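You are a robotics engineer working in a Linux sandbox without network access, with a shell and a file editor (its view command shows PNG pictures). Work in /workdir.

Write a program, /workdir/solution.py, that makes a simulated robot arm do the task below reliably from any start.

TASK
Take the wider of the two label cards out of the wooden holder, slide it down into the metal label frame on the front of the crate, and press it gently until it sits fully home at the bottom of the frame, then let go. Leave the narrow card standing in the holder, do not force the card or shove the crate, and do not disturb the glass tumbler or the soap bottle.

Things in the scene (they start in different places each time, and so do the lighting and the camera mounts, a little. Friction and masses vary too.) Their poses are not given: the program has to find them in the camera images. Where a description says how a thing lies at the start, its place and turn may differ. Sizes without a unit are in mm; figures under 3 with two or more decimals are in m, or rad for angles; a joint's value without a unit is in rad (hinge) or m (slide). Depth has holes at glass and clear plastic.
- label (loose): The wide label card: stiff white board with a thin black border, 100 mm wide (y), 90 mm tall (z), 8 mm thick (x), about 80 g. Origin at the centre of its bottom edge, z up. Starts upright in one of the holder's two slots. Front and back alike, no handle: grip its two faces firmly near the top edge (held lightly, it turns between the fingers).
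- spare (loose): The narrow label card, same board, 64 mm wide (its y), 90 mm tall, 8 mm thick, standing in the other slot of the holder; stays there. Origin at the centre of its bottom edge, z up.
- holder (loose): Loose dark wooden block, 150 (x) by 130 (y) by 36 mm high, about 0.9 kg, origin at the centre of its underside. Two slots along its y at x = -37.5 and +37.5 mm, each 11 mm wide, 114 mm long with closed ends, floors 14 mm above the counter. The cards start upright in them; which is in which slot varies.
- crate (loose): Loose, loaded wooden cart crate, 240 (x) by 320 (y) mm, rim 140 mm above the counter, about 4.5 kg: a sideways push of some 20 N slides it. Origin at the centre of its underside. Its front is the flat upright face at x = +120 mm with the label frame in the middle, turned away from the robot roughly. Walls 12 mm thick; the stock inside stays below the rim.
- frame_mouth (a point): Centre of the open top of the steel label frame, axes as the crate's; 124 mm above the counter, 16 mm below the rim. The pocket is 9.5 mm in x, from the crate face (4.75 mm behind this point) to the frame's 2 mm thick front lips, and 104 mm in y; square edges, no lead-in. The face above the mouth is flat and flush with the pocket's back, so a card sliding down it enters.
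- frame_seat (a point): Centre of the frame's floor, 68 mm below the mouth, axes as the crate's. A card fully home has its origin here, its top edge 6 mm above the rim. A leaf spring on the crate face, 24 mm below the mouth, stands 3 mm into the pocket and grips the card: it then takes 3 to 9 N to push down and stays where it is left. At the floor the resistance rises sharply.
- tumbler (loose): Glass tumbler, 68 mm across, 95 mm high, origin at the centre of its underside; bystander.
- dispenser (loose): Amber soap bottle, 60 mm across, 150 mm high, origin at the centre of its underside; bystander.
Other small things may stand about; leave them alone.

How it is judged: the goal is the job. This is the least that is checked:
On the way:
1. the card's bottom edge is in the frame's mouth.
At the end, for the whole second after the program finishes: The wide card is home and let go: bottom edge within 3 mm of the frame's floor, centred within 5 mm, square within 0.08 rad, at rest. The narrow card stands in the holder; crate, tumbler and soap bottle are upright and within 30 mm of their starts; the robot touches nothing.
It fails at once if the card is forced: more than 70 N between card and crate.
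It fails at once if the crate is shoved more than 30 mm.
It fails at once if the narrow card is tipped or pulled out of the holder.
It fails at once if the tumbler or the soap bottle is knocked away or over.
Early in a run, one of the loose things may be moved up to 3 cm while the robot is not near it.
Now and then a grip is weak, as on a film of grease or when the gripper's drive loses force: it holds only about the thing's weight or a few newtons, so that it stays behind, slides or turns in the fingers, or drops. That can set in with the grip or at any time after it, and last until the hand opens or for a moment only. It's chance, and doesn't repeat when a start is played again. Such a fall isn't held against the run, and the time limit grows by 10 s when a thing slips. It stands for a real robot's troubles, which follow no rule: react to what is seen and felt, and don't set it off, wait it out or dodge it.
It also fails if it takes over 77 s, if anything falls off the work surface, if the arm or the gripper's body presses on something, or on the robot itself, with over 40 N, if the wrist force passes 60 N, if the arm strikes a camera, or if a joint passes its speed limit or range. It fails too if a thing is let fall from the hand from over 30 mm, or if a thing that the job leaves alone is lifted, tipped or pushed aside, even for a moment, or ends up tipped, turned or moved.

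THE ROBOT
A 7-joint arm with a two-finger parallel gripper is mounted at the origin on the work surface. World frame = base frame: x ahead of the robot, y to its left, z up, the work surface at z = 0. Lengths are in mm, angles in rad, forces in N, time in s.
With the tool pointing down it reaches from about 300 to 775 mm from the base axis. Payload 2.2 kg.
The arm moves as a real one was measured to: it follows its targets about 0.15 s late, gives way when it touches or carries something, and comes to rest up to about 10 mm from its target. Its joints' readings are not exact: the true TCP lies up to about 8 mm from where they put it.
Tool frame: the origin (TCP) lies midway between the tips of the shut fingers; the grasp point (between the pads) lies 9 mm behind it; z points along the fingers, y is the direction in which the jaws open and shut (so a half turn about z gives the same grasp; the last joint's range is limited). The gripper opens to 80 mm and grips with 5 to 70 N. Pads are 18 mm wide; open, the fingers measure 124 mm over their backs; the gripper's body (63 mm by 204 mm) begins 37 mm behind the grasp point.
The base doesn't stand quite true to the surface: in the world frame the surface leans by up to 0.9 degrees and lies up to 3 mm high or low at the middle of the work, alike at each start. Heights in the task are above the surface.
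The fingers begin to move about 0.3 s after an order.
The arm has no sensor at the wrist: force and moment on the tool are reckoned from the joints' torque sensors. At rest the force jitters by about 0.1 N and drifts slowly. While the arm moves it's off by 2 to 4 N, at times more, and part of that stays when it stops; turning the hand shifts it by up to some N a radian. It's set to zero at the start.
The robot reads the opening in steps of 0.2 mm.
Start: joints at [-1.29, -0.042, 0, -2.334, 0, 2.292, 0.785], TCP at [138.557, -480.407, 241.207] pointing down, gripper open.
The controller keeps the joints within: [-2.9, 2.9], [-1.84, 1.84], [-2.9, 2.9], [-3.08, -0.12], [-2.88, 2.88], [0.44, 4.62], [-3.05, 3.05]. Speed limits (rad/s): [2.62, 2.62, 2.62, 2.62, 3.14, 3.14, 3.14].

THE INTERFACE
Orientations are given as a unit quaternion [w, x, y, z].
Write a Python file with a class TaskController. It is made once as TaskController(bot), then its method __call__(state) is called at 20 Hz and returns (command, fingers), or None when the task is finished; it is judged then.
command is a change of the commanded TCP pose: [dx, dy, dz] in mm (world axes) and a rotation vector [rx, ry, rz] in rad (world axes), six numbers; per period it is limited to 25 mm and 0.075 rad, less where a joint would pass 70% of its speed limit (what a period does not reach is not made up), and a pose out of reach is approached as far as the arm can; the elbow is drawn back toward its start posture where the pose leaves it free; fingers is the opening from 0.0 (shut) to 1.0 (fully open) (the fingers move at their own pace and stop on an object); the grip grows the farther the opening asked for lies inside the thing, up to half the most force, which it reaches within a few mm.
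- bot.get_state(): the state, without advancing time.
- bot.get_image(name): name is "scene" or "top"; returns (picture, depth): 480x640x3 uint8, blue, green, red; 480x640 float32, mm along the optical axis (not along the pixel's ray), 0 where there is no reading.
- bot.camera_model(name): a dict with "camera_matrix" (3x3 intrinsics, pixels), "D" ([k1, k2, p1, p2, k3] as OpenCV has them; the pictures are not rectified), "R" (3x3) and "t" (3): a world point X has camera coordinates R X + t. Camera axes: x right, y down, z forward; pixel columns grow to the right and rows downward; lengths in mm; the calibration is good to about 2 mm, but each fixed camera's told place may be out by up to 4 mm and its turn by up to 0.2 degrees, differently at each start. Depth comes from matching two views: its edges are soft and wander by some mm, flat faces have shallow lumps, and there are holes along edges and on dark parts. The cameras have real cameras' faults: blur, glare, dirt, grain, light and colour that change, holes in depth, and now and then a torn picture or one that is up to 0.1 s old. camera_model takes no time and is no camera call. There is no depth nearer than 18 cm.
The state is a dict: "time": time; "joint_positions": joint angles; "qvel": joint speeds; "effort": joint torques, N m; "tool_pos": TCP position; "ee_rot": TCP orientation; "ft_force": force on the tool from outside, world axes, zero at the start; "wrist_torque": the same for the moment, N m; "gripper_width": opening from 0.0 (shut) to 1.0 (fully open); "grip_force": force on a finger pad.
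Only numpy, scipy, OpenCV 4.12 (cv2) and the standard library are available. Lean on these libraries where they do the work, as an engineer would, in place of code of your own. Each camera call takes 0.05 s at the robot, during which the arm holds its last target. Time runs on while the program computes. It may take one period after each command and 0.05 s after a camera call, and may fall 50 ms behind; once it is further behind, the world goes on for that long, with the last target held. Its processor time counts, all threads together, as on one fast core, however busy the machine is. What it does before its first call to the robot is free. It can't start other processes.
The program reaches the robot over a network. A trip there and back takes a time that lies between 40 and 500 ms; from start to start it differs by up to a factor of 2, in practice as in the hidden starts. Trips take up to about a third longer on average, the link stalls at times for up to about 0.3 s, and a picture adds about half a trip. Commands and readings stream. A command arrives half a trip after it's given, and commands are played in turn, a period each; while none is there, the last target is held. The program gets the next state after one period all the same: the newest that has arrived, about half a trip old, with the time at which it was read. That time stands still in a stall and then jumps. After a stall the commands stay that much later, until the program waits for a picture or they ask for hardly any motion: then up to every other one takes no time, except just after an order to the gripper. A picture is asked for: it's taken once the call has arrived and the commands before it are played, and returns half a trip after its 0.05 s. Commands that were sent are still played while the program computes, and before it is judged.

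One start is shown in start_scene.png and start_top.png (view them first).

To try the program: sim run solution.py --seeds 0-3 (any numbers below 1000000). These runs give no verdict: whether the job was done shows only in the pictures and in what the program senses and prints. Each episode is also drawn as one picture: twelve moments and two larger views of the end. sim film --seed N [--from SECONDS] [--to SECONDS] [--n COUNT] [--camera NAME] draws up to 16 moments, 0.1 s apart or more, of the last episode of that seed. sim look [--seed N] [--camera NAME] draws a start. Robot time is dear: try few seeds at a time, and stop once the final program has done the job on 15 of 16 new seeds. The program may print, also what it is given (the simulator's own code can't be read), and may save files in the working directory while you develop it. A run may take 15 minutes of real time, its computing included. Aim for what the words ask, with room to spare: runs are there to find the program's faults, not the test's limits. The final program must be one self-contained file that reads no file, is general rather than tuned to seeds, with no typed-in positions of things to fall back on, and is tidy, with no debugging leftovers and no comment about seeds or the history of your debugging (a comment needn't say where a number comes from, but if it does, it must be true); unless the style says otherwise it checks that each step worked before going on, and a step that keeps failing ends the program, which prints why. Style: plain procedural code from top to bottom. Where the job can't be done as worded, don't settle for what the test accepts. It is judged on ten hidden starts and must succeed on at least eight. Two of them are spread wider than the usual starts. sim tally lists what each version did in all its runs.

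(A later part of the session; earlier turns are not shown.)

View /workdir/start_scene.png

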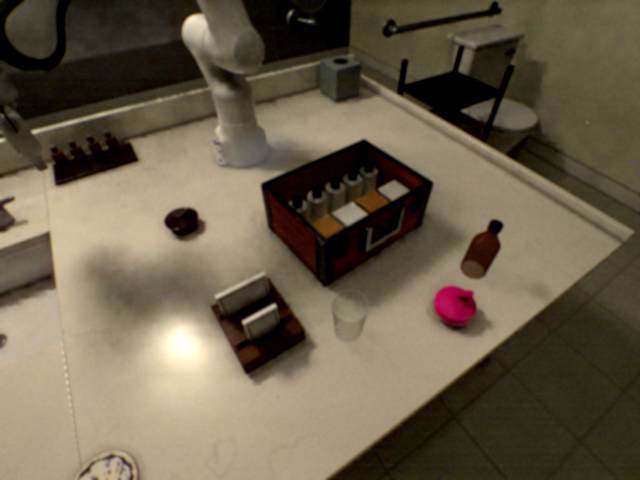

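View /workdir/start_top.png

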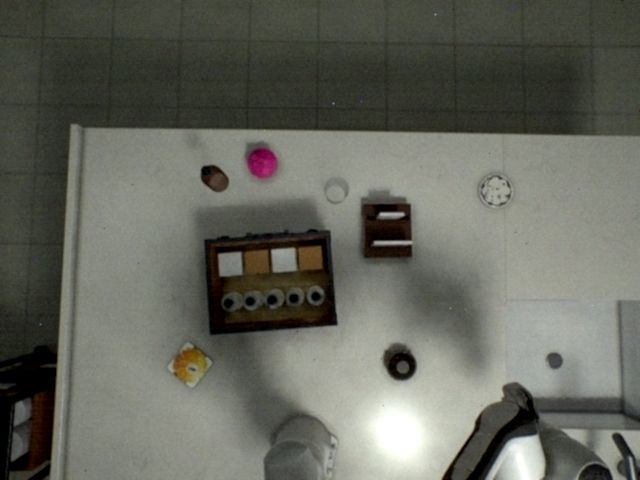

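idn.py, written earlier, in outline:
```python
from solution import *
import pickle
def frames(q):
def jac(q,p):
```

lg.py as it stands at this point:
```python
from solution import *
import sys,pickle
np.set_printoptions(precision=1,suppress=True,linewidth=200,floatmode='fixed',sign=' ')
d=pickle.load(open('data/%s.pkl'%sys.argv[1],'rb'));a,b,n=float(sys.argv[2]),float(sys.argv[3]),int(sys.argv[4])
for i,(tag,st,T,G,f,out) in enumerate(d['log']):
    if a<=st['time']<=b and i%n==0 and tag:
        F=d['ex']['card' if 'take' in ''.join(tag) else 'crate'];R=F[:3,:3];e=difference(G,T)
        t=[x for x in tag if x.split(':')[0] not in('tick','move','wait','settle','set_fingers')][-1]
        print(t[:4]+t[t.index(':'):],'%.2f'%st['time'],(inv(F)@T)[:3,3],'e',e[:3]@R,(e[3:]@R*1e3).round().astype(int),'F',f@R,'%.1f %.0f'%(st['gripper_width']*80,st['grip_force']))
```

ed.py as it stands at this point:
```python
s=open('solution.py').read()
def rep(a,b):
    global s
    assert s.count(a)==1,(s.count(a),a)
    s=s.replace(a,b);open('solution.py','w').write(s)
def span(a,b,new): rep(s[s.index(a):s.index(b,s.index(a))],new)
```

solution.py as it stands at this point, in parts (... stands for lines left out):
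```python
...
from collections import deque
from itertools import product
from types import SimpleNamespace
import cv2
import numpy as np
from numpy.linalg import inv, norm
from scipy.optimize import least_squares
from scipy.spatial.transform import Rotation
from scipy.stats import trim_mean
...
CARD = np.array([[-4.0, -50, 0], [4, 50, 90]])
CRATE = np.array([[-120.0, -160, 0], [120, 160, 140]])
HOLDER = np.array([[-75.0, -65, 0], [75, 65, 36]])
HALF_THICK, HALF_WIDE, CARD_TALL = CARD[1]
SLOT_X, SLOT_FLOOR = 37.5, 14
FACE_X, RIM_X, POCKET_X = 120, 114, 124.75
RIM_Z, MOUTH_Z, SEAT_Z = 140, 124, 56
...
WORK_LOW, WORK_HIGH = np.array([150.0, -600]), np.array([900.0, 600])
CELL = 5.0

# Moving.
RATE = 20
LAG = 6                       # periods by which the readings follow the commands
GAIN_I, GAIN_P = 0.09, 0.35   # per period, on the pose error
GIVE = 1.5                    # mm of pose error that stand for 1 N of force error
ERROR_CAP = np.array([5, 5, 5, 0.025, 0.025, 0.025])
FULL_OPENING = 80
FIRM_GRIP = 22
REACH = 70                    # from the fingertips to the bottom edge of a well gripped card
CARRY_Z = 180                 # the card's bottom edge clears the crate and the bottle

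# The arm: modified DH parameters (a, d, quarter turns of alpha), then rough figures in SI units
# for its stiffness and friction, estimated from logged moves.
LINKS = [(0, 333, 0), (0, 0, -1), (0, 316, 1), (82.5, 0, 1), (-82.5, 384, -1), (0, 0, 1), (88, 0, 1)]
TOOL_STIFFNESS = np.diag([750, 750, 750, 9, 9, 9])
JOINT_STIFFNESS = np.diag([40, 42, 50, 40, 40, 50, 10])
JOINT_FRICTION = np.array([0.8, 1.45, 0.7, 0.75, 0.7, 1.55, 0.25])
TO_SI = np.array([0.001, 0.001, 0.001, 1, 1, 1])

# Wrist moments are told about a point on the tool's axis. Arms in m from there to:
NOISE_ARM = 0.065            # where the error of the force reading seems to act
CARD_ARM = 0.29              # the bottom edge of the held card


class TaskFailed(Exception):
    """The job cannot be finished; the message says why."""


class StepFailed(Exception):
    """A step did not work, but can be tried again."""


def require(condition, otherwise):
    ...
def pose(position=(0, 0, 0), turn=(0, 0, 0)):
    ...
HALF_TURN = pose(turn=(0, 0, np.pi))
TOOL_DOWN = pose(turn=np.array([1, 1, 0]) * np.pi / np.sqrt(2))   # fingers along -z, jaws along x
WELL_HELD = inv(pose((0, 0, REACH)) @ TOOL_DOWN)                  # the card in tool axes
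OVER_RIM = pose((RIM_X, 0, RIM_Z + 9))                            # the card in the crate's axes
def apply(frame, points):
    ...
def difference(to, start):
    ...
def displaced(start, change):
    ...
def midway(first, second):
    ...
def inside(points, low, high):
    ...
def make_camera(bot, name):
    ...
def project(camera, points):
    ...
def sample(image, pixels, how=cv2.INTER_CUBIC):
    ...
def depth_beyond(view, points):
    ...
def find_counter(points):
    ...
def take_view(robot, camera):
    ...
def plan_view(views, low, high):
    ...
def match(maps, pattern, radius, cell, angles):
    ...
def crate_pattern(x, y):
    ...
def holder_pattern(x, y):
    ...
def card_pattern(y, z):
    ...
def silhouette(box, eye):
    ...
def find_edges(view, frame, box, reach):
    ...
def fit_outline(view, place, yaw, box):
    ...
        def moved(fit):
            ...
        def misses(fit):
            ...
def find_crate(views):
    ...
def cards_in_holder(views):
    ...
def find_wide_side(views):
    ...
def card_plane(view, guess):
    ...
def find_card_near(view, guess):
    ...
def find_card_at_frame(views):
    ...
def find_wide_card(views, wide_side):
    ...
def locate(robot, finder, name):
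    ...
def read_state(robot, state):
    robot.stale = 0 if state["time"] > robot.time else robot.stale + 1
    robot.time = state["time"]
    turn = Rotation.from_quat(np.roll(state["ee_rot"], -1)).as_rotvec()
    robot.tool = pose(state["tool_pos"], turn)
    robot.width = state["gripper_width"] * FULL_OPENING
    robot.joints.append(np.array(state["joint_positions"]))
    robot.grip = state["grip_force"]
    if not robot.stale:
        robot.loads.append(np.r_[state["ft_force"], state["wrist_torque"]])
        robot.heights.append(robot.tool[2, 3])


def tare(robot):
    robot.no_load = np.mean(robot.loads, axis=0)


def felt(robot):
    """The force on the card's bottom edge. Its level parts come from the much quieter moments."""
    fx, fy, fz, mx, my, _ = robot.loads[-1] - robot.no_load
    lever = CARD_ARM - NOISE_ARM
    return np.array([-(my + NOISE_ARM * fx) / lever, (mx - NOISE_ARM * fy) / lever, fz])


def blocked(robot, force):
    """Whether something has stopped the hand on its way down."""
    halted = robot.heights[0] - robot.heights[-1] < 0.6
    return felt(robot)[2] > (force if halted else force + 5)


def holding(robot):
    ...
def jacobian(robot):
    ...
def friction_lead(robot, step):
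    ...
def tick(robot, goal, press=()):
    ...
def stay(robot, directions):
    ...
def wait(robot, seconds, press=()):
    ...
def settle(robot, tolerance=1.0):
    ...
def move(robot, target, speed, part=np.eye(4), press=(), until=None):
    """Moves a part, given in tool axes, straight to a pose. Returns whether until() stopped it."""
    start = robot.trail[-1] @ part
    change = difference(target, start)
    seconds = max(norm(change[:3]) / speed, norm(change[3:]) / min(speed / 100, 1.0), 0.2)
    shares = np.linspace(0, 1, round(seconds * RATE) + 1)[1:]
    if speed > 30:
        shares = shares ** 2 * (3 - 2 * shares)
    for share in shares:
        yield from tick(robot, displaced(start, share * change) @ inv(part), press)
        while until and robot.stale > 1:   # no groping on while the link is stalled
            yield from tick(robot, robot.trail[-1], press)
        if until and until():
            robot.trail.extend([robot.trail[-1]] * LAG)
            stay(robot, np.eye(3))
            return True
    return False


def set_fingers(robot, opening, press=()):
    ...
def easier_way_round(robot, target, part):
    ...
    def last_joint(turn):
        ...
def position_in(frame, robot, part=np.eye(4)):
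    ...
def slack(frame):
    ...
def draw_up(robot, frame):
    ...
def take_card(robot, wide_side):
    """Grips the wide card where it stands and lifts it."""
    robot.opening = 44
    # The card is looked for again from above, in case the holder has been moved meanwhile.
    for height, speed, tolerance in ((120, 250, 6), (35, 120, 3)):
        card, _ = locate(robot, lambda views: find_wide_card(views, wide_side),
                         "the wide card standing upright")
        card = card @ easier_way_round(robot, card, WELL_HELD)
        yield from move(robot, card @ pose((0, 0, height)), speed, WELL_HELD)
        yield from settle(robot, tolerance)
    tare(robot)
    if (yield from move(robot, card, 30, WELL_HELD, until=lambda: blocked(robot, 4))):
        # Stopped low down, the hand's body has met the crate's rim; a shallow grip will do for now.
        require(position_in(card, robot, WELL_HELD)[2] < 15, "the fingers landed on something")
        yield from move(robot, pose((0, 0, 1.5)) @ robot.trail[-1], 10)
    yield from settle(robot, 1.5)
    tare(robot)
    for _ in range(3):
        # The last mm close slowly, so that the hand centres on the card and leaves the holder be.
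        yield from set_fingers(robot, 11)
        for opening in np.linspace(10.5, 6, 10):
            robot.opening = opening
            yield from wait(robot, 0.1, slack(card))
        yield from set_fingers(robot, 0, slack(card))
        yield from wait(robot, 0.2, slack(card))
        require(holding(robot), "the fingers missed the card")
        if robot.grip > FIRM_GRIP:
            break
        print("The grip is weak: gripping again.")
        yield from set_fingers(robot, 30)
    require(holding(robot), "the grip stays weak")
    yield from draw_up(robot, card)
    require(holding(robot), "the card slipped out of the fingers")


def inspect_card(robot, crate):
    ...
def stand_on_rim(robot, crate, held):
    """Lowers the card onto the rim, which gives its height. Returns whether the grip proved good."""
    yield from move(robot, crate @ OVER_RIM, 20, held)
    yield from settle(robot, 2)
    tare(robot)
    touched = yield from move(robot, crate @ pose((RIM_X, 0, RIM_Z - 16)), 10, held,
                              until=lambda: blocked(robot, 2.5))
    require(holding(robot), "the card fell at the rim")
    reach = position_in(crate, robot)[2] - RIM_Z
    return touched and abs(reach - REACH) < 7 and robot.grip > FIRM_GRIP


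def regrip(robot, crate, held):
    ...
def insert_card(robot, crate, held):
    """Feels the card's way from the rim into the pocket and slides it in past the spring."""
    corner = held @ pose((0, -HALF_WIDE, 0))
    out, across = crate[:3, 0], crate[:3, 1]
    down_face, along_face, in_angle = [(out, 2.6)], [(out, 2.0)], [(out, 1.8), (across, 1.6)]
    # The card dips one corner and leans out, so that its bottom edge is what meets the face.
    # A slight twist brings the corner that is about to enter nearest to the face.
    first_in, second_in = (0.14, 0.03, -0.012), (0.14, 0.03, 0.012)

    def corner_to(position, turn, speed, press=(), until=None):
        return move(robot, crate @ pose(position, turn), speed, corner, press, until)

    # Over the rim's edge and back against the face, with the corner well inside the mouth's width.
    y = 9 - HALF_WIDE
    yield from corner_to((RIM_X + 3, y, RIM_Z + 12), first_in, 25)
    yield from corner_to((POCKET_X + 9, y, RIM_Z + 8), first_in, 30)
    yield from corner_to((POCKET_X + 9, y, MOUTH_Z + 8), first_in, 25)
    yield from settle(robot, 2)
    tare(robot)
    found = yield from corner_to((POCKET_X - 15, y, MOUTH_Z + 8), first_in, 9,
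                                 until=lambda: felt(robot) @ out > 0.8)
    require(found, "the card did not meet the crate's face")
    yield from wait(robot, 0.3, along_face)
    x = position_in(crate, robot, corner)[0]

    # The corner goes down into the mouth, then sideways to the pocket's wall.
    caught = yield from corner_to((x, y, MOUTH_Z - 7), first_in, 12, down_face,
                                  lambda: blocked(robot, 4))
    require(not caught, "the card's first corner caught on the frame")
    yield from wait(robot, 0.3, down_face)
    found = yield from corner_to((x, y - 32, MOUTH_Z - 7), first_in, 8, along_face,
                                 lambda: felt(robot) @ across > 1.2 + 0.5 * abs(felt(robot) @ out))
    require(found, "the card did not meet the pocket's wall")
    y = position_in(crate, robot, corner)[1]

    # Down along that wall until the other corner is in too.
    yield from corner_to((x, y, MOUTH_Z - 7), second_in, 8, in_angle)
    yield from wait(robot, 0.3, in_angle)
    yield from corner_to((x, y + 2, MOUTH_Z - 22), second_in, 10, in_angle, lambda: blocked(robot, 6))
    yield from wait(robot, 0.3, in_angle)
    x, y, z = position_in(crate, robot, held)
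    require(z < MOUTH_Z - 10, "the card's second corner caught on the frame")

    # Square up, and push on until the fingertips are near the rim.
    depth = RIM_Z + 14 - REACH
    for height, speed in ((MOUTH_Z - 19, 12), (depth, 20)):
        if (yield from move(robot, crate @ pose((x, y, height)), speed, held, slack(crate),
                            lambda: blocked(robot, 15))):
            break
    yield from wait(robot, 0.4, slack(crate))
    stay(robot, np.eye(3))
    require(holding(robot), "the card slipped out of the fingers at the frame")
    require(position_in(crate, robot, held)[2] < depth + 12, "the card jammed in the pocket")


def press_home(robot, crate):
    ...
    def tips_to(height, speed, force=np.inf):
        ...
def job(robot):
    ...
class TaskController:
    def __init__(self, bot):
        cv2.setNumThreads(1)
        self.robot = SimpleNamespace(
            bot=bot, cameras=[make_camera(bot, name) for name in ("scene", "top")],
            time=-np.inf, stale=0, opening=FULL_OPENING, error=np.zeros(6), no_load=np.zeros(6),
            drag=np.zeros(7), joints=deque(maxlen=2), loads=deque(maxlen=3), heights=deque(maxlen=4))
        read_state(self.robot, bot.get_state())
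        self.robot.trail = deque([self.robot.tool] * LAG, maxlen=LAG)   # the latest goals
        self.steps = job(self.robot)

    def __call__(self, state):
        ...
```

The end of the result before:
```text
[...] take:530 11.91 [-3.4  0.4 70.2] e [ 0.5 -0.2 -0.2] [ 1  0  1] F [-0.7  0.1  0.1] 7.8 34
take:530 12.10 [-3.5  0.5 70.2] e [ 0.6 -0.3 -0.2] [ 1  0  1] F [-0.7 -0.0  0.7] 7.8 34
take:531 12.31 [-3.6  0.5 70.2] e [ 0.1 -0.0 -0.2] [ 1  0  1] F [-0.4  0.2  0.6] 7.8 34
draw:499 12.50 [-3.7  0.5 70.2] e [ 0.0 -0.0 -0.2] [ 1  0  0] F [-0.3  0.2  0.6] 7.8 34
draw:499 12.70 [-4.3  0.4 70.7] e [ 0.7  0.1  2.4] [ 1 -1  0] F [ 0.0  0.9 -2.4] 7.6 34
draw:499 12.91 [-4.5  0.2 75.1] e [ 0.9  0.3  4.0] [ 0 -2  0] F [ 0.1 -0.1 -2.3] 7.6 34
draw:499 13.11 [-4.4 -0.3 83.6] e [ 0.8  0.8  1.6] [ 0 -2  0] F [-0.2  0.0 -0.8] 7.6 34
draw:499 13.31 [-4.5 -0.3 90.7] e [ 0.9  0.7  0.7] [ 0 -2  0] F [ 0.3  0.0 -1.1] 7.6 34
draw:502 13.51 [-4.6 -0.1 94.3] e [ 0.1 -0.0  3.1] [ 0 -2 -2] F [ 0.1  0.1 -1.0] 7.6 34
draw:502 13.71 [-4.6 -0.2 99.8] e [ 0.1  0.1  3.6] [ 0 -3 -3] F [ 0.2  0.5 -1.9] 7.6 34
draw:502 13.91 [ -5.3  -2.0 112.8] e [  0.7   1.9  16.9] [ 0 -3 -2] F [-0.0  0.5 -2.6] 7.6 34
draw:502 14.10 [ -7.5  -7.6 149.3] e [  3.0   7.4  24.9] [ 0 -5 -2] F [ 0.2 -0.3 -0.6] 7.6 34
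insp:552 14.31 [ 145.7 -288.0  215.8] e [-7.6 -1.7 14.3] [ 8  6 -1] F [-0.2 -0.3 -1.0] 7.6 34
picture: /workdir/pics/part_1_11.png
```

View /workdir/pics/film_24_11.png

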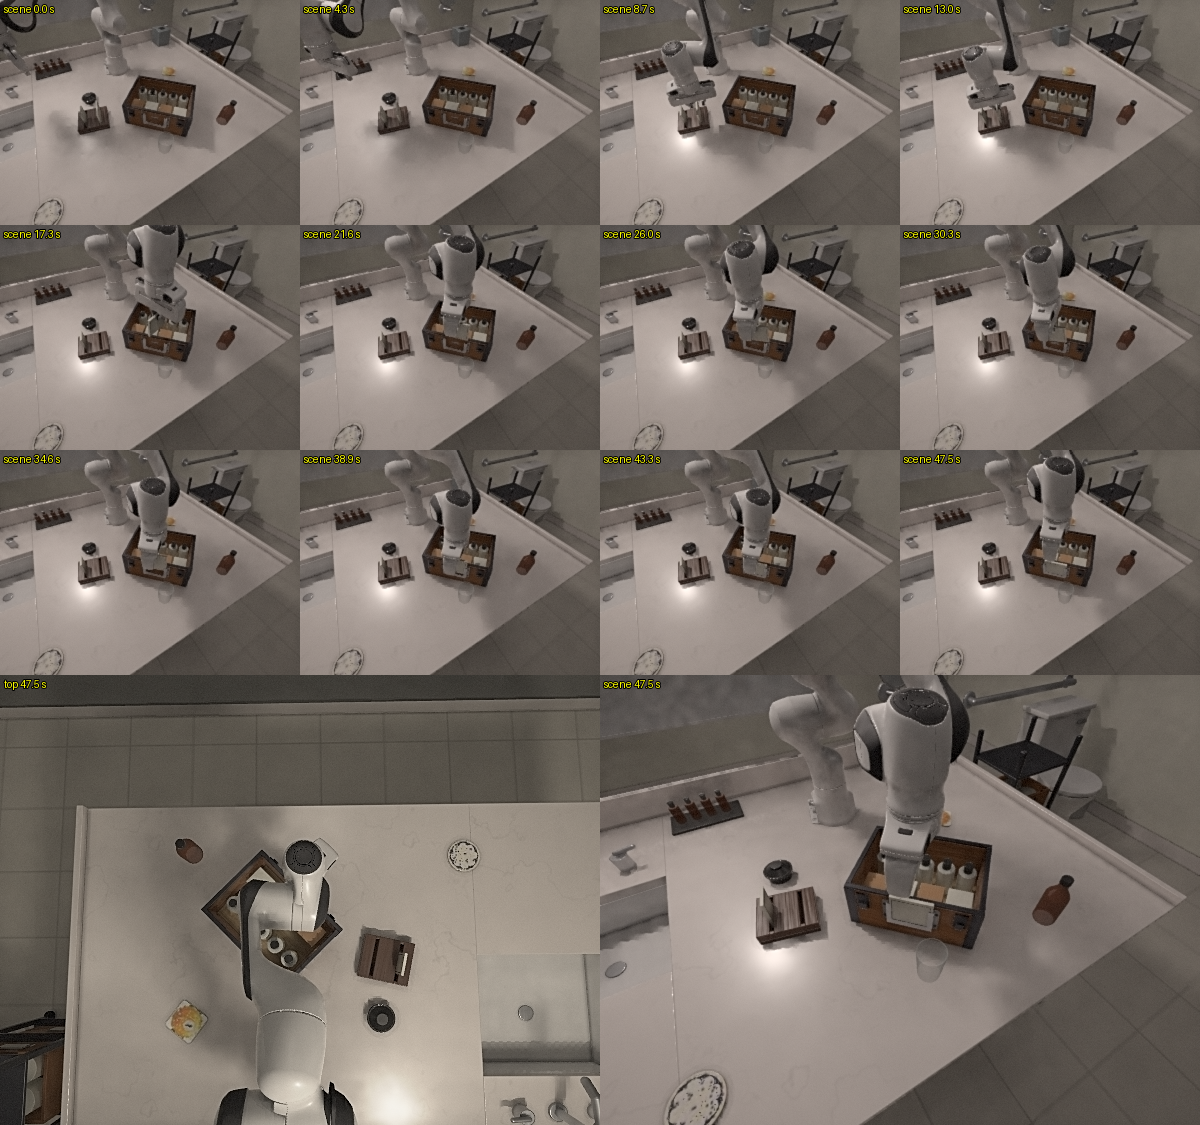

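```bash
cd /workdir; cat > t5.py <<'E'
from idn import *
import glob
np.set_printoptions(precision=2)
im=np.full((1500,1800,3),255,'u1');col=0
for f in sorted(glob.glob('data/run*')):
    d=pickle.load(open(f,'rb'));L=[l for l in d['log'] if l[0]]
    t=np.array([l[1]['time'] for l in L])
    w=np.array([np.r_[l[1]['ft_force'],l[1]['wrist_torque']] for l in L])
    tau=np.array([(jac(l[1]['joint_positions'],apply(l[2],np.array([0,0,-219.2])))*TO_SI[:,None]).T@x for l,x in zip(L,w)])
    m=np.array(['inspect' in ''.join(l[0]) for l in L])&(t<30)
    fe=np.c_[-(w[:,4]+.065*w[:,0])/.225,(w[:,3]-.065*w[:,1])/.225,w[:,2]]
    D=lambda a:(a[m][10:]-a[m][:-10])/2**.5
    C=np.cov(D(w).T);A=np.vstack([np.eye(3),np.cross([0,0,-.29],np.eye(3)).T])
    print(f[5:],'tau',D(tau).std(0),'F',D(w).std(0)[:3],'felt',D(fe).std(0),'gls',np.sqrt(np.diag(inv(A.T@inv(C)@A))))
    if 'run14' in f or 'run12' in f or 'run10' in f:
        q=np.array([l[1]['qvel'] for l in L])
        for j in range(7):
            k=t<34
            cv2.polylines(im,[np.c_[t[k]*52,col*500+j*68+40-(tau[k,j]-tau[k,j].mean())*20].astype('i4')],False,(255,0,0))
            for a in t[k][abs(q[k,j])>.01]: im[col*500+j*68+65:col*500+j*68+67,int(a*52):int(a*52)+3]=(0,0,255)
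        col+=1
cv2.imwrite('o.png',im)
E
python3 t5.py
```

View /workdir/o.png

```text
run0_445.pkl tau [0.33 0.39 0.31 0.35 0.03 0.09 0.03] F [0.71 0.57 0.67] felt [0.1  0.12 0.67] gls [0.09 0.12 0.66]
run10_481.pkl tau [0.36 0.36 0.32 0.24 0.02 0.04 0.06] F [0.67 0.84 0.55] felt [0.23 0.23 0.55] gls [0.14 0.12 0.51]
run11_466.pkl tau [0.42 0.38 0.4  0.26 0.04 0.05 0.08] F [0.81 0.9  0.62] felt [0.39 0.38 0.62] gls [0.12 0.13 0.61]
run12_450.pkl tau [0.33 0.39 0.3  0.29 0.12 0.09 0.09] F [0.55 0.58 0.59] felt [0.39 0.51 0.59] gls [0.16 0.19 0.58]
run13_505.pkl tau [0.39 0.34 0.37 0.27 0.04 0.06 0.04] F [0.71 0.76 0.59] felt [0.26 0.28 0.59] gls [0.11 0.15 0.58]
run14_489.pkl tau [0.34 0.28 0.31 0.21 0.13 0.13 0.09] F [0.57 0.68 0.61] felt [0.84 0.84 0.61] gls [0.16 0.18 0.56]
run1_469.pkl tau [0.59 0.35 0.58 0.25 0.07 0.07 0.08] F [0.88 1.03 0.47] felt [0.21 0.15 0.47] gls [0.13 0.13 0.44]
run2_556.pkl tau [0.79 0.35 0.7  0.28 0.11 0.15 0.03] F [0.44 1.03 0.57] felt [0.24 0.3  0.57] gls [0.18 0.13 0.5 ]
run3_556.pkl tau [0.73 0.47 0.63 0.27 0.12 0.12 0.04] F [0.53 0.91 0.74] felt [0.24 0.36 0.74] gls [0.19 0.19 0.56]
run4_579.pkl tau [0.42 0.34 0.37 0.39 0.08 0.12 0.06] F [0.87 0.92 0.58] felt [0.3  0.36 0.58] gls [0.15 0.17 0.59]
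run5_508.pkl tau [0.4  0.36 0.39 0.27 0.06 0.08 0.05] F [0.76 0.68 0.54] felt [0.38 0.28 0.54] gls [0.09 0.13 0.52]
run6_527.pkl tau [0.48 0.38 0.45 0.37 0.05 0.1  0.04] F [0.67 0.64 0.66] felt [0.16 0.16 0.66] gls [0.1  0.15 0.59]
run7_527.pkl tau [0.48 0.26 0.46 0.25 0.05 0.09 0.06] F [0.66 0.77 0.46] felt [0.2  0.21 0.46] gls [0.1  0.16 0.44]
run8_423.pkl tau [0.41 0.34 0.4  0.32 0.1  0.11 0.11] F [0.5  0.74 0.53] felt [0.31 0.44 0.53] gls [0.3  0.35 0.51]
run9_422.pkl tau [0.26 0.25 0.29 0.3  0.23 0.21 0.16] F [0.75 0.65 0.61] felt [1.05 0.84 0.61] gls [0.69 0.45 0.37]
```

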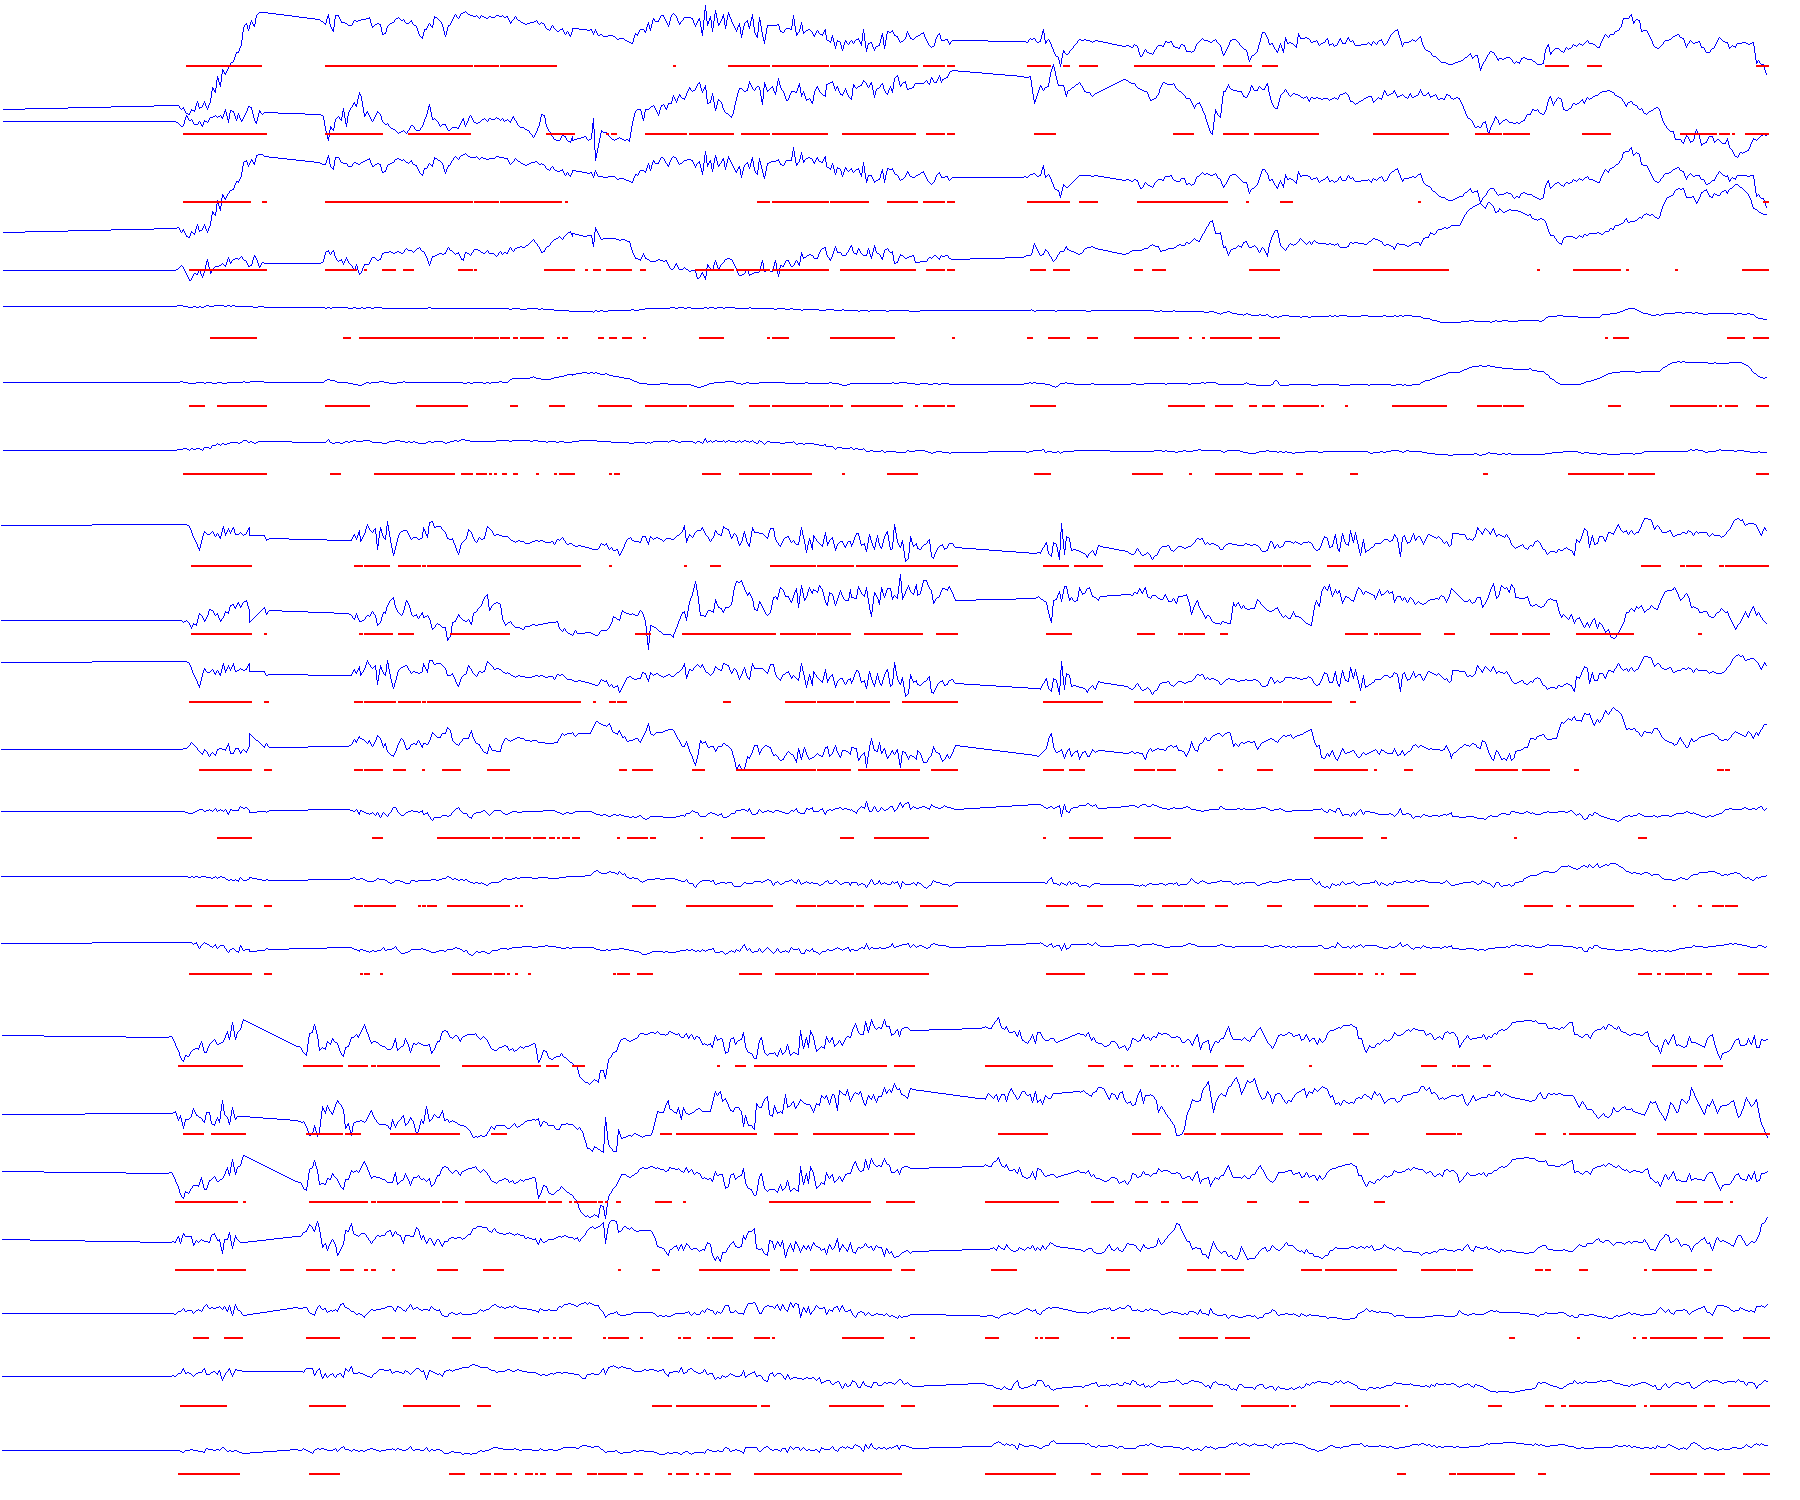

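```bash
cd /workdir; cat > t6.py <<'E'
from idn import *
import glob
for f in sorted(glob.glob('data/run*')):
    d=pickle.load(open(f,'rb'));L=[l for l in d['log'] if l[0] and ('inspect' in ''.join(l[0]) and l[1]['time']<24 or l[1]['time']<6.5)]
    w=np.array([np.r_[l[1]['ft_force'],l[1]['wrist_torque']] for l in L]);R=np.array([l[2][:3,:3] for l in L]);o=[]
    for fr in(0,1):
        dw=np.diff(w,axis=0).reshape(-1,2,3)
        if fr: dw=dw@R[1:]
        A=np.vstack([np.cross(np.eye(3),x).T for x in dw[:,0]]);b=dw[:,1].ravel();r=np.linalg.lstsq(A,b,rcond=None)[0];o+=[r,'%.3f'%(A@r-b).std()]
        res=w[:,3:]-np.cross(R@r if fr else r,w[:,:3]);o+=[(res[10:]-res[:-10])[-25:].std(0)]
    print(f[5:],*o)
E
python3 t6.py
```

```text
run0_445.pkl [ 0.013 -0.008 -0.067] 0.021 [0.025 0.013 0.034] [0.038 0.009 0.064] 0.013 [0.021 0.014 0.01 ]
run10_481.pkl [-0.053  0.004 -0.005] 0.038 [0.056 0.061 0.052] [-0.061 -0.046  0.004] 0.022 [0.059 0.058 0.023]
run11_466.pkl [-0.022  0.046  0.025] 0.049 [0.097 0.039 0.143] [-0.057 -0.062 -0.024] 0.032 [0.059 0.048 0.028]
run12_450.pkl [ 0.015 -0.103  0.081] 0.080 [0.106 0.098 0.108] [-0.106  0.118 -0.082] 0.041 [0.095 0.119 0.044]
run13_505.pkl [ 0.024  0.019 -0.02 ] 0.043 [0.036 0.03  0.034] [ 0.04  -0.015  0.019] 0.039 [0.027 0.03  0.015]
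run14_489.pkl [0.02  0.078 0.209] 0.095 [0.064 0.095 0.139] [ 0.055 -0.158 -0.196] 0.054 [0.064 0.044 0.028]
run1_469.pkl [ 0.043 -0.046 -0.036] 0.037 [0.059 0.028 0.073] [0.074 0.024 0.03 ] 0.021 [0.04  0.026 0.023]
run2_556.pkl [-0.014  0.038 -0.163] 0.028 [0.083 0.026 0.04 ] [ 0.012 -0.046  0.166] 0.022 [0.08  0.029 0.049]
run3_556.pkl [-0.017  0.03  -0.158] 0.028 [0.072 0.029 0.049] [ 0.012 -0.043  0.161] 0.021 [0.073 0.023 0.062]
run4_579.pkl [-0.033 -0.001 -0.143] 0.028 [0.035 0.036 0.09 ] [-0.041  0.026  0.145] 0.020 [0.028 0.02  0.011]
run5_508.pkl [-0.02  -0.039  0.033] 0.039 [0.061 0.06  0.091] [-0.011  0.069 -0.032] 0.025 [0.058 0.013 0.016]
run6_527.pkl [ 0.026  0.041 -0.111] 0.027 [0.022 0.035 0.054] [ 0.045 -0.038  0.112] 0.016 [0.022 0.023 0.052]
run7_527.pkl [ 0.016  0.038 -0.11 ] 0.029 [0.026 0.04  0.05 ] [ 0.042 -0.039  0.111] 0.019 [0.025 0.017 0.015]
run8_423.pkl [-0.026 -0.1   -0.152] 0.076 [0.084 0.133 0.126] [-0.107  0.128  0.145] 0.035 [0.082 0.117 0.03 ]
run9_422.pkl [-0.048  0.083 -0.27 ] 0.107 [0.213 0.196 0.235] [-0.096 -0.154  0.265] 0.064 [0.094 0.135 0.071]
```

```bash
cd /workdir; cat > t7.py <<'E'
from idn import *
import glob
np.set_printoptions(precision=2)
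im=np.full((1500,1800,3),255,'u1');col=0
for f in sorted(glob.glob('data/run*')):
    d=pickle.load(open(f,'rb'));L=[l for l in d['log'] if l[0] and l[1]['time']<36];t=np.array([l[1]['time'] for l in L])
    free=np.array([('inspect' in ''.join(l[0]) and l[1]['time']<24 or l[1]['time']<7) for l in L])
    R=np.array([l[2][:3,:3] for l in L]);w=(np.array([[l[1]['ft_force'],l[1]['wrist_torque']] for l in L])@R).reshape(-1,6)
    dw=(w[3:]-w[:-3])[free[3:]&free[:-3]];C=dw.T@dw/len(dw)/2
    Cc=C+np.diag([.1,.1,.1,.025,.025,.1])**2
    A=np.vstack([np.eye(3),np.cross([0,0,.29],np.eye(3)).T]);G=inv(A.T@inv(Cc)@A)@A.T@inv(Cc)
    fe=(R@(w@G.T)[...,None])[...,0]@d['ex']['crate'][:3,:3];raw=np.array([l[1]['ft_force'] for l in L])@d['ex']['crate'][:3,:3]
    i=[k for k,l in enumerate(L) if 'insert' in ''.join(l[0])][0];s=slice(i+20,i+60)
    old=np.array([l[4] for l in L])@d['ex']['crate'][:3,:3]
    print(f[5:],len(dw),'pred',np.sqrt(np.diag(G@C@G.T)),'test',fe[s].std(0),'raw',raw[s].std(0),'effort',np.array([l[1]['effort'][4:6] for l in L[s]]).std(0)/.29)
    if any(x in f for x in('run14','run9','run8')):
        for j in range(2):
          y0=col*500+j*250+170;cv2.line(im,(0,y0),(1800,y0),(0,0,0))
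          for x,c in((raw,(180,180,180)),(old,(0,0,255)),(fe,(255,0,0))):
            cv2.polylines(im,[np.c_[(t[i:]-t[i])*140,y0-(x[i:,j]-(x is not old)*x[i+35:i+45,j].mean())*35].astype('i4')],False,c)
        col+=1
cv2.imwrite('o.png',im)
E
python3 t7.py
```

View /workdir/o.png

```text
run0_445.pkl 158 pred [0.11 0.06 0.55] test [0.05 0.04 0.42] raw [0.62 0.35 0.4 ] effort [1.17 1.6 ]
run10_481.pkl 169 pred [0.13 0.11 0.55] test [0.12 0.18 0.42] raw [0.55 0.4  0.43] effort [2.12 2.09]
run11_466.pkl 119 pred [0.14 0.17 0.6 ] test [0.1  0.13 0.33] raw [0.51 0.41 0.34] effort [2.06 2.29]
run12_450.pkl 141 pred [0.14 0.19 0.48] test [0.12 0.14 0.23] raw [0.43 0.42 0.27] effort [0.3 2.1]
run13_505.pkl 142 pred [0.16 0.22 0.53] test [0.18 0.06 0.8 ] raw [0.71 0.5  0.77] effort [2.64 1.92]
run14_489.pkl 148 pred [0.14 0.23 0.57] test [0.25 0.08 0.62] raw [0.43 0.57 0.7 ] effort [1.94 1.85]
run1_469.pkl 142 pred [0.17 0.09 0.57] test [0.08 0.06 0.38] raw [0.75 0.51 0.39] effort [2.14 2.18]
run2_556.pkl 110 pred [0.17 0.23 0.51] test [0.2  0.1  0.46] raw [0.38 0.45 0.47] effort [1.75 2.3 ]
run3_556.pkl 112 pred [0.19 0.23 0.61] test [0.24 0.09 0.47] raw [0.61 0.49 0.46] effort [0.69 2.28]
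run4_579.pkl 128 pred [0.19 0.15 0.59] test [0.15 0.22 0.34] raw [0.49 0.52 0.4 ] effort [2.19 1.94]
run5_508.pkl 130 pred [0.07 0.15 0.55] test [0.15 0.09 0.49] raw [0.54 0.61 0.64] effort [2.08 2.36]
run6_527.pkl 124 pred [0.16 0.15 0.66] test [0.12 0.08 0.35] raw [0.46 0.39 0.4 ] effort [2.16 2.04]
run7_527.pkl 126 pred [0.15 0.15 0.58] test [0.12 0.08 0.5 ] raw [0.32 0.41 0.51] effort [1.83 2.24]
run8_423.pkl 146 pred [0.29 0.35 0.46] test [0.3  0.29 0.41] raw [0.58 0.57 0.67] effort [0.45 1.76]
run9_422.pkl 145 pred [0.43 0.53 0.4 ] test [0.29 0.41 0.25] raw [0.29 0.69 0.48] effort [0.75 2.23]
```

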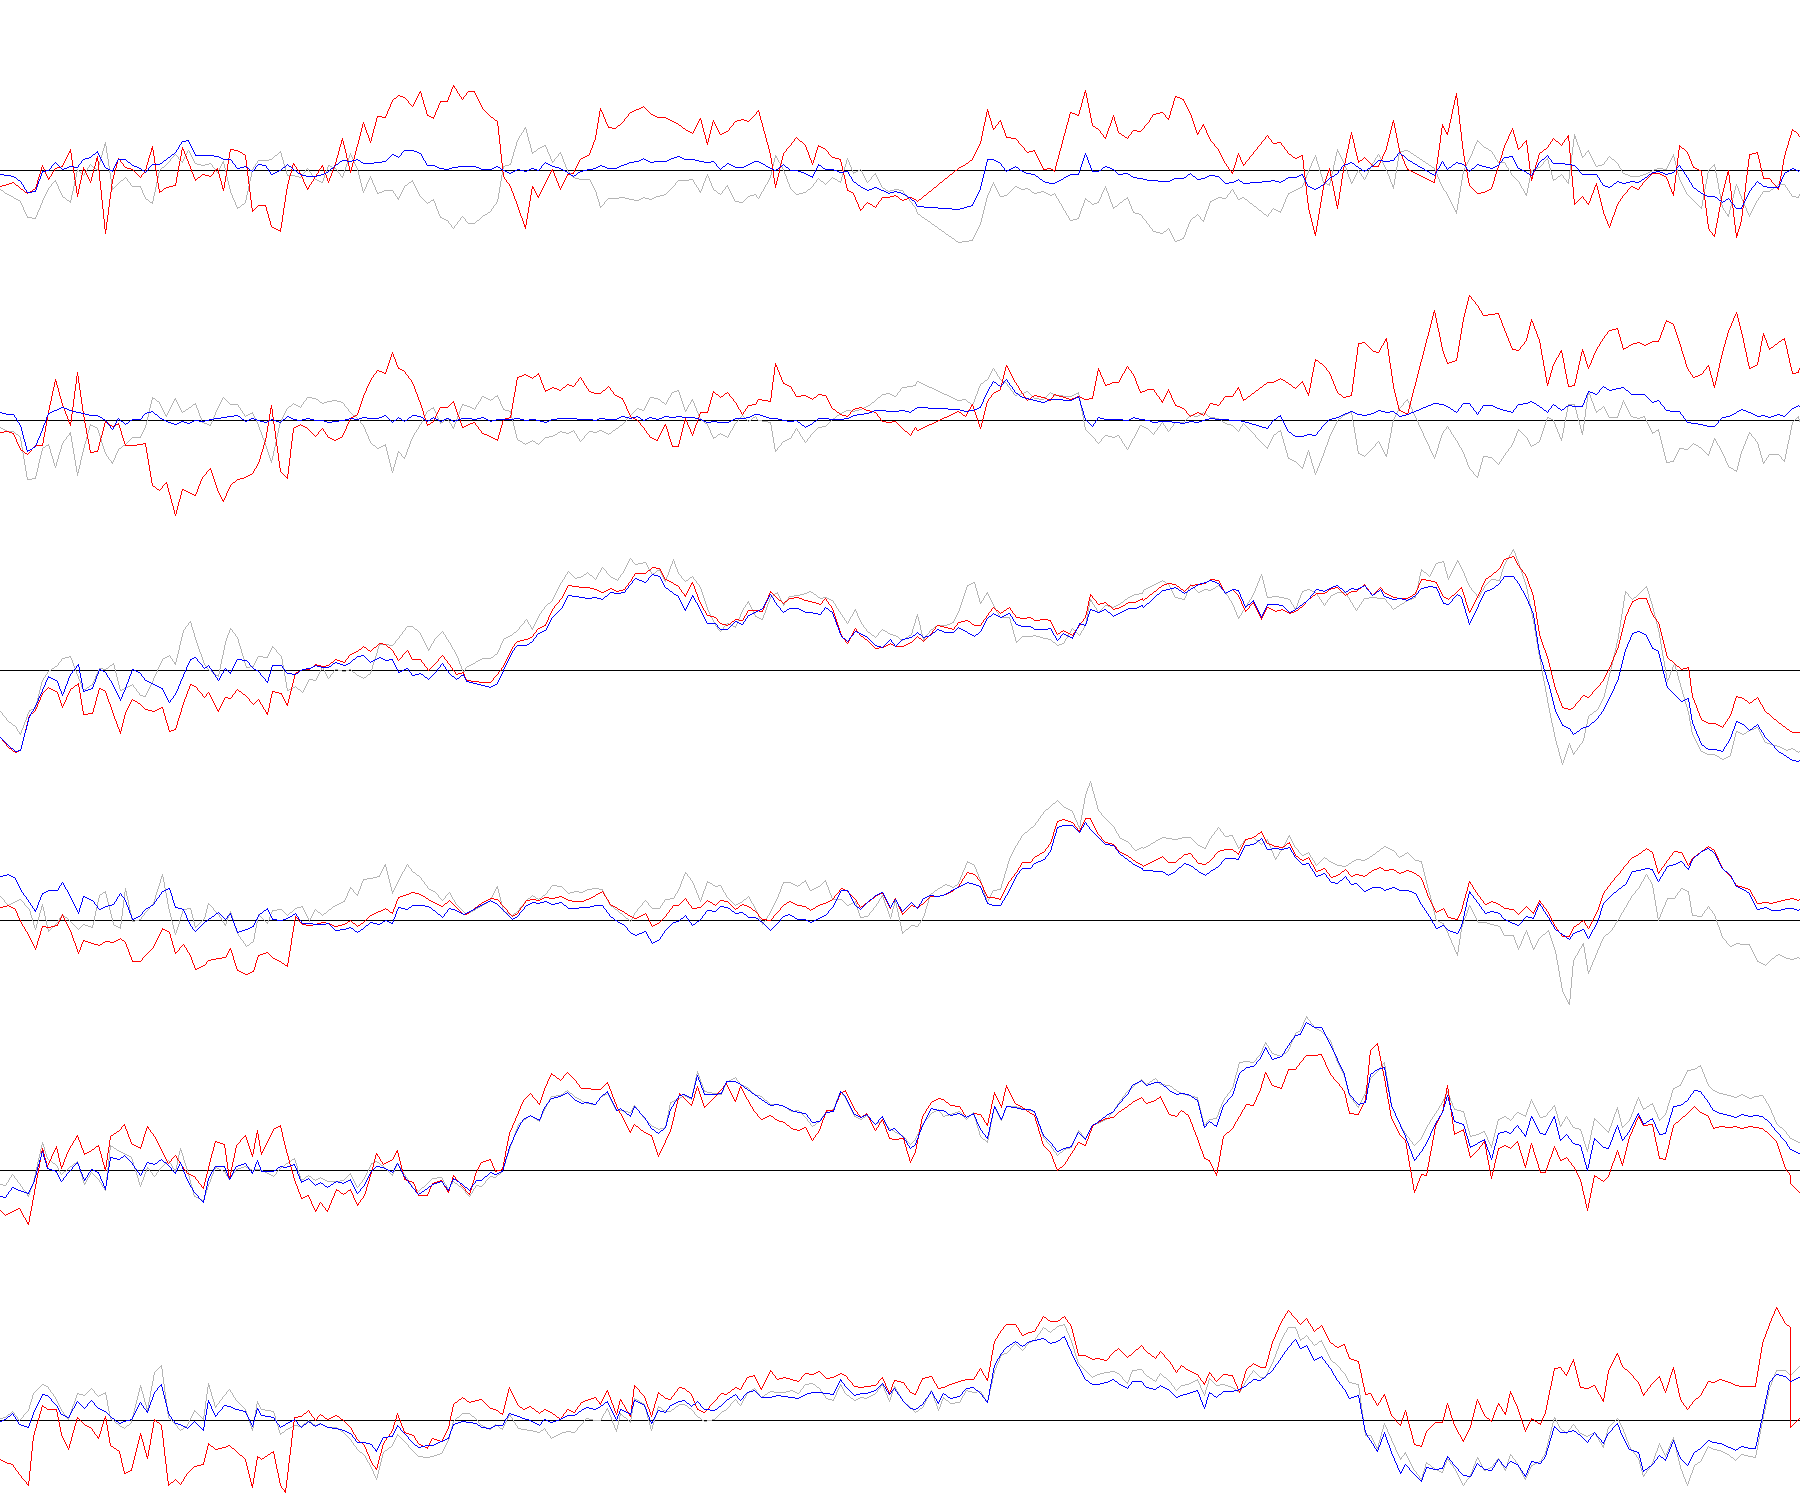

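```bash
cd /workdir; python3 lg.py run12_450 12 14.2 2; python3 - <<'E'
from ed import *
span("# Wrist moments are told","\n\nclass TaskFailed",'''# The wrist's force and moment, in tool axes, per N on the card's bottom edge 0.29 m below it,
# and how far they may differ from that because the card touches somewhere else.
EDGE_LOAD = np.vstack([np.eye(3), np.cross((0, 0, 0.29), np.eye(3)).T])
LOAD_SPREAD = np.diag([0.1, 0.1, 0.1, 0.03, 0.03, 0.1]) ** 2
''')
rep('''np.r_[state["ft_force"], state["wrist_torque"]]''','''np.array([state["ft_force"], state["wrist_torque"]])''')
span("def felt(robot)","def blocked",'''def learn_noise(robot):
    """Notes how the errors of the force and moment readings go together while nothing is touched."""
    change = ((robot.loads[-1] - robot.loads[0]) @ robot.tool[:3, :3]).ravel()
    robot.noise.append(np.outer(change, change) / 2)


def felt(robot):
    """The force on the card. Its level part is fitted to force and moment, weighted by their noise."""
    load, axes = robot.loads[-1] - robot.no_load, robot.tool[:3, :3]
    weighted = EDGE_LOAD.T @ inv(np.mean(robot.noise, axis=0) + LOAD_SPREAD)
    force = axes @ np.linalg.solve(weighted @ EDGE_LOAD, weighted @ (load @ axes).ravel())
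    return np.r_[force[:2], load[0, 2]]


''')
rep('''@ inv(part), press)
        while''','''@ inv(part), press)
        if speed > CONTACT_SPEED:
            learn_noise(robot)
        while''')
rep("if speed > 30:","if speed > CONTACT_SPEED:")
rep("FULL_OPENING = 80\n","CONTACT_SPEED = 30            # mm/s; anything faster is done in free space\nFULL_OPENING = 80\n")
span("            time=-np.inf","        read_state(self.robot, bot",'''            time=-np.inf, stale=0, opening=FULL_OPENING, error=np.zeros(6), drag=np.zeros(7),
            no_load=np.zeros((2, 3)), noise=[LOAD_SPREAD],
            joints=deque(maxlen=2), loads=deque(maxlen=4), heights=deque(maxlen=4))
''')
rep("down_face, along_face, in_angle = [(out, 2.6)], [(out, 2.0)], [(out, 1.8), (across, 1.6)]","down_face, along_face, in_angle = [(out, 3.5)], [(out, 3.0)], [(out, 2.5), (across, 2.5)]")
rep("(0.14, 0.03, -0.012), (0.14, 0.03, 0.012)","(0.14, 0.04, -0.012), (0.14, 0.035, 0.012)")
rep("@ out > 0.8","@ out > 1.8")
rep("lambda: blocked(robot, 4))\n    require(not caught","lambda: blocked(robot, 6))\n    require(not caught")
rep("> 1.2 + 0.5 * abs","> 1.8 + 0.5 * abs")
rep("in_angle, lambda: blocked(robot, 6))","in_angle, lambda: blocked(robot, 8))")
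rep("blocked(robot, 2.5)","blocked(robot, 3)")
span("    # The card is looked for again","    tare(robot)\n    if (yield from move(robot, card",'''    card = locate_card()
    card = card @ easier_way_round(robot, card, WELL_HELD)
    yield from move(robot, card @ pose((0, 0, 120)), 250, WELL_HELD)
    yield from settle(robot, 6)
    # The holder may have been moved meanwhile. If not, the first, unobstructed view is the better.
    again = locate_card()
    again = again @ HALF_TURN if again[:3, 0] @ card[:3, 0] < 0 else again
    if (abs(difference(inv(card) @ again, np.eye(4))) > (5, 9, 5, 0.1, 0.1, 0.1)).any():
        card = again
    yield from move(robot, card @ pose((0, 0, 38)), 120, WELL_HELD)
    yield from settle(robot, 4)
''')
rep('''and lifts it."""
''','''and lifts it."""
    def locate_card():
        return locate(robot, lambda views: find_wide_card(views, wide_side),
                      "the wide card standing upright")[0]

''')
E
```

```text
take:530 12.07 [-3.4 -0.1 71.4] e [ 1.8 -0.2 -1.4] [ 1 -5  0] F [-0.9  0.2 -1.2] 7.8 29
take:530 12.17 [-3.5 -0.2 71.5] e [ 1.9 -0.2 -1.5] [ 1 -4  0] F [-0.9  0.2 -1.1] 7.6 34
take:530 12.27 [-3.6 -0.3 71.4] e [ 2.0 -0.1 -1.4] [ 0 -2  0] F [-0.1  0.1 -0.9] 7.6 34
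take:531 12.36 [-3.9 -0.6 71.1] e [ 0.0  0.0 -1.1] [-2  1  0] F [ 0.7  0.5 -0.9] 7.6 34
take:531 12.47 [-4.1 -0.8 70.3] e [ 0.2  0.3 -0.3] [-3  3  0] F [ 0.6  1.3  2.5] 7.6 34
draw:499 12.56 [-4.2 -0.7 70.3] e [ 0.0 -0.0 -0.3] [-3  5  1] F [ 0.2  0.3  0.2] 7.6 34
draw:499 12.67 [-4.2 -0.7 70.3] e [ 0.0 -0.0 -0.3] [-3  5  1] F [ 0.2  0.4  0.6] 7.6 34
draw:499 12.76 [-4.2 -0.8 70.3] e [ 0.0  0.0 -0.3] [-3  5  1] F [ 0.1  0.7  1.0] 7.6 34
draw:499 12.87 [-4.3 -0.7 70.3] e [ 0.0 -0.0  2.7] [-3  5  0] F [ 0.3  0.5  0.9] 7.6 34
draw:499 12.95 [-4.2 -0.7 70.3] e [ 0.0  0.0  5.8] [-3  5  0] F [ 0.1  0.8  1.2] 7.6 34
draw:499 12.96 [-4.2 -0.8 70.3] e [ 0.0  0.0  8.8] [-3  5  0] F [ 0.1  0.7  1.1] 7.6 34
draw:499 13.16 [-4.5 -1.8 72.5] e [ 0.2  1.1  9.7] [-1  2 -1] F [-0.1  0.5 -0.9] 7.6 34
draw:499 13.27 [-5.0 -2.4 75.9] e [ 0.8  1.7  9.3] [ 1 -1 -1] F [ 0.9 -0.2 -1.6] 7.6 34
draw:499 13.37 [-5.3 -2.5 80.2] e [ 1.1  1.7  8.1] [ 2 -3 -1] F [ 1.5 -0.6 -3.2] 7.6 27
draw:499 13.47 [-5.7 -2.2 85.1] e [ 1.4  1.5  6.2] [ 3 -4  0] F [ 0.3  0.5 -0.5] 7.8 15
draw:499 13.57 [-5.5 -2.0 89.7] e [ 1.3  1.2  4.7] [ 3 -4  0] F [ 0.0  0.4 -0.5] 7.8 15
draw:502 13.66 [-5.4 -2.0 93.4] e [-0.1  0.0  4.1] [ 2 -4  0] F [ 0.7 -0.4 -1.0] 7.8 15
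draw:502 13.77 [-4.5 -2.3 97.3] e [-0.9  0.4  3.1] [ 1 -3 -1] F [ 1.1  0.0 -1.7] 7.8 15
draw:502 13.87 [ -3.8  -2.6 101.1] e [-1.7  0.7  2.3] [ 0 -2 -2] F [ 1.0 -0.1 -1.0] 7.8 15
draw:502 13.96 [ -3.9  -2.1 104.5] e [-1.6  0.2  8.6] [-1 -1 -1] F [ 1.0  0.5 -1.0] 7.8 15
draw:502 14.07 [ -4.1  -1.4 108.3] e [-1.4 -0.5 21.9] [-2 -1  0] F [ 0.6 -0.0 -1.3] 7.8 15
draw:502 14.17 [ -4.2  -1.3 114.4] e [-1.3 -0.6 37.5] [-1 -1  1] F [ 1.0 -0.8 -3.2] 7.8 15
```

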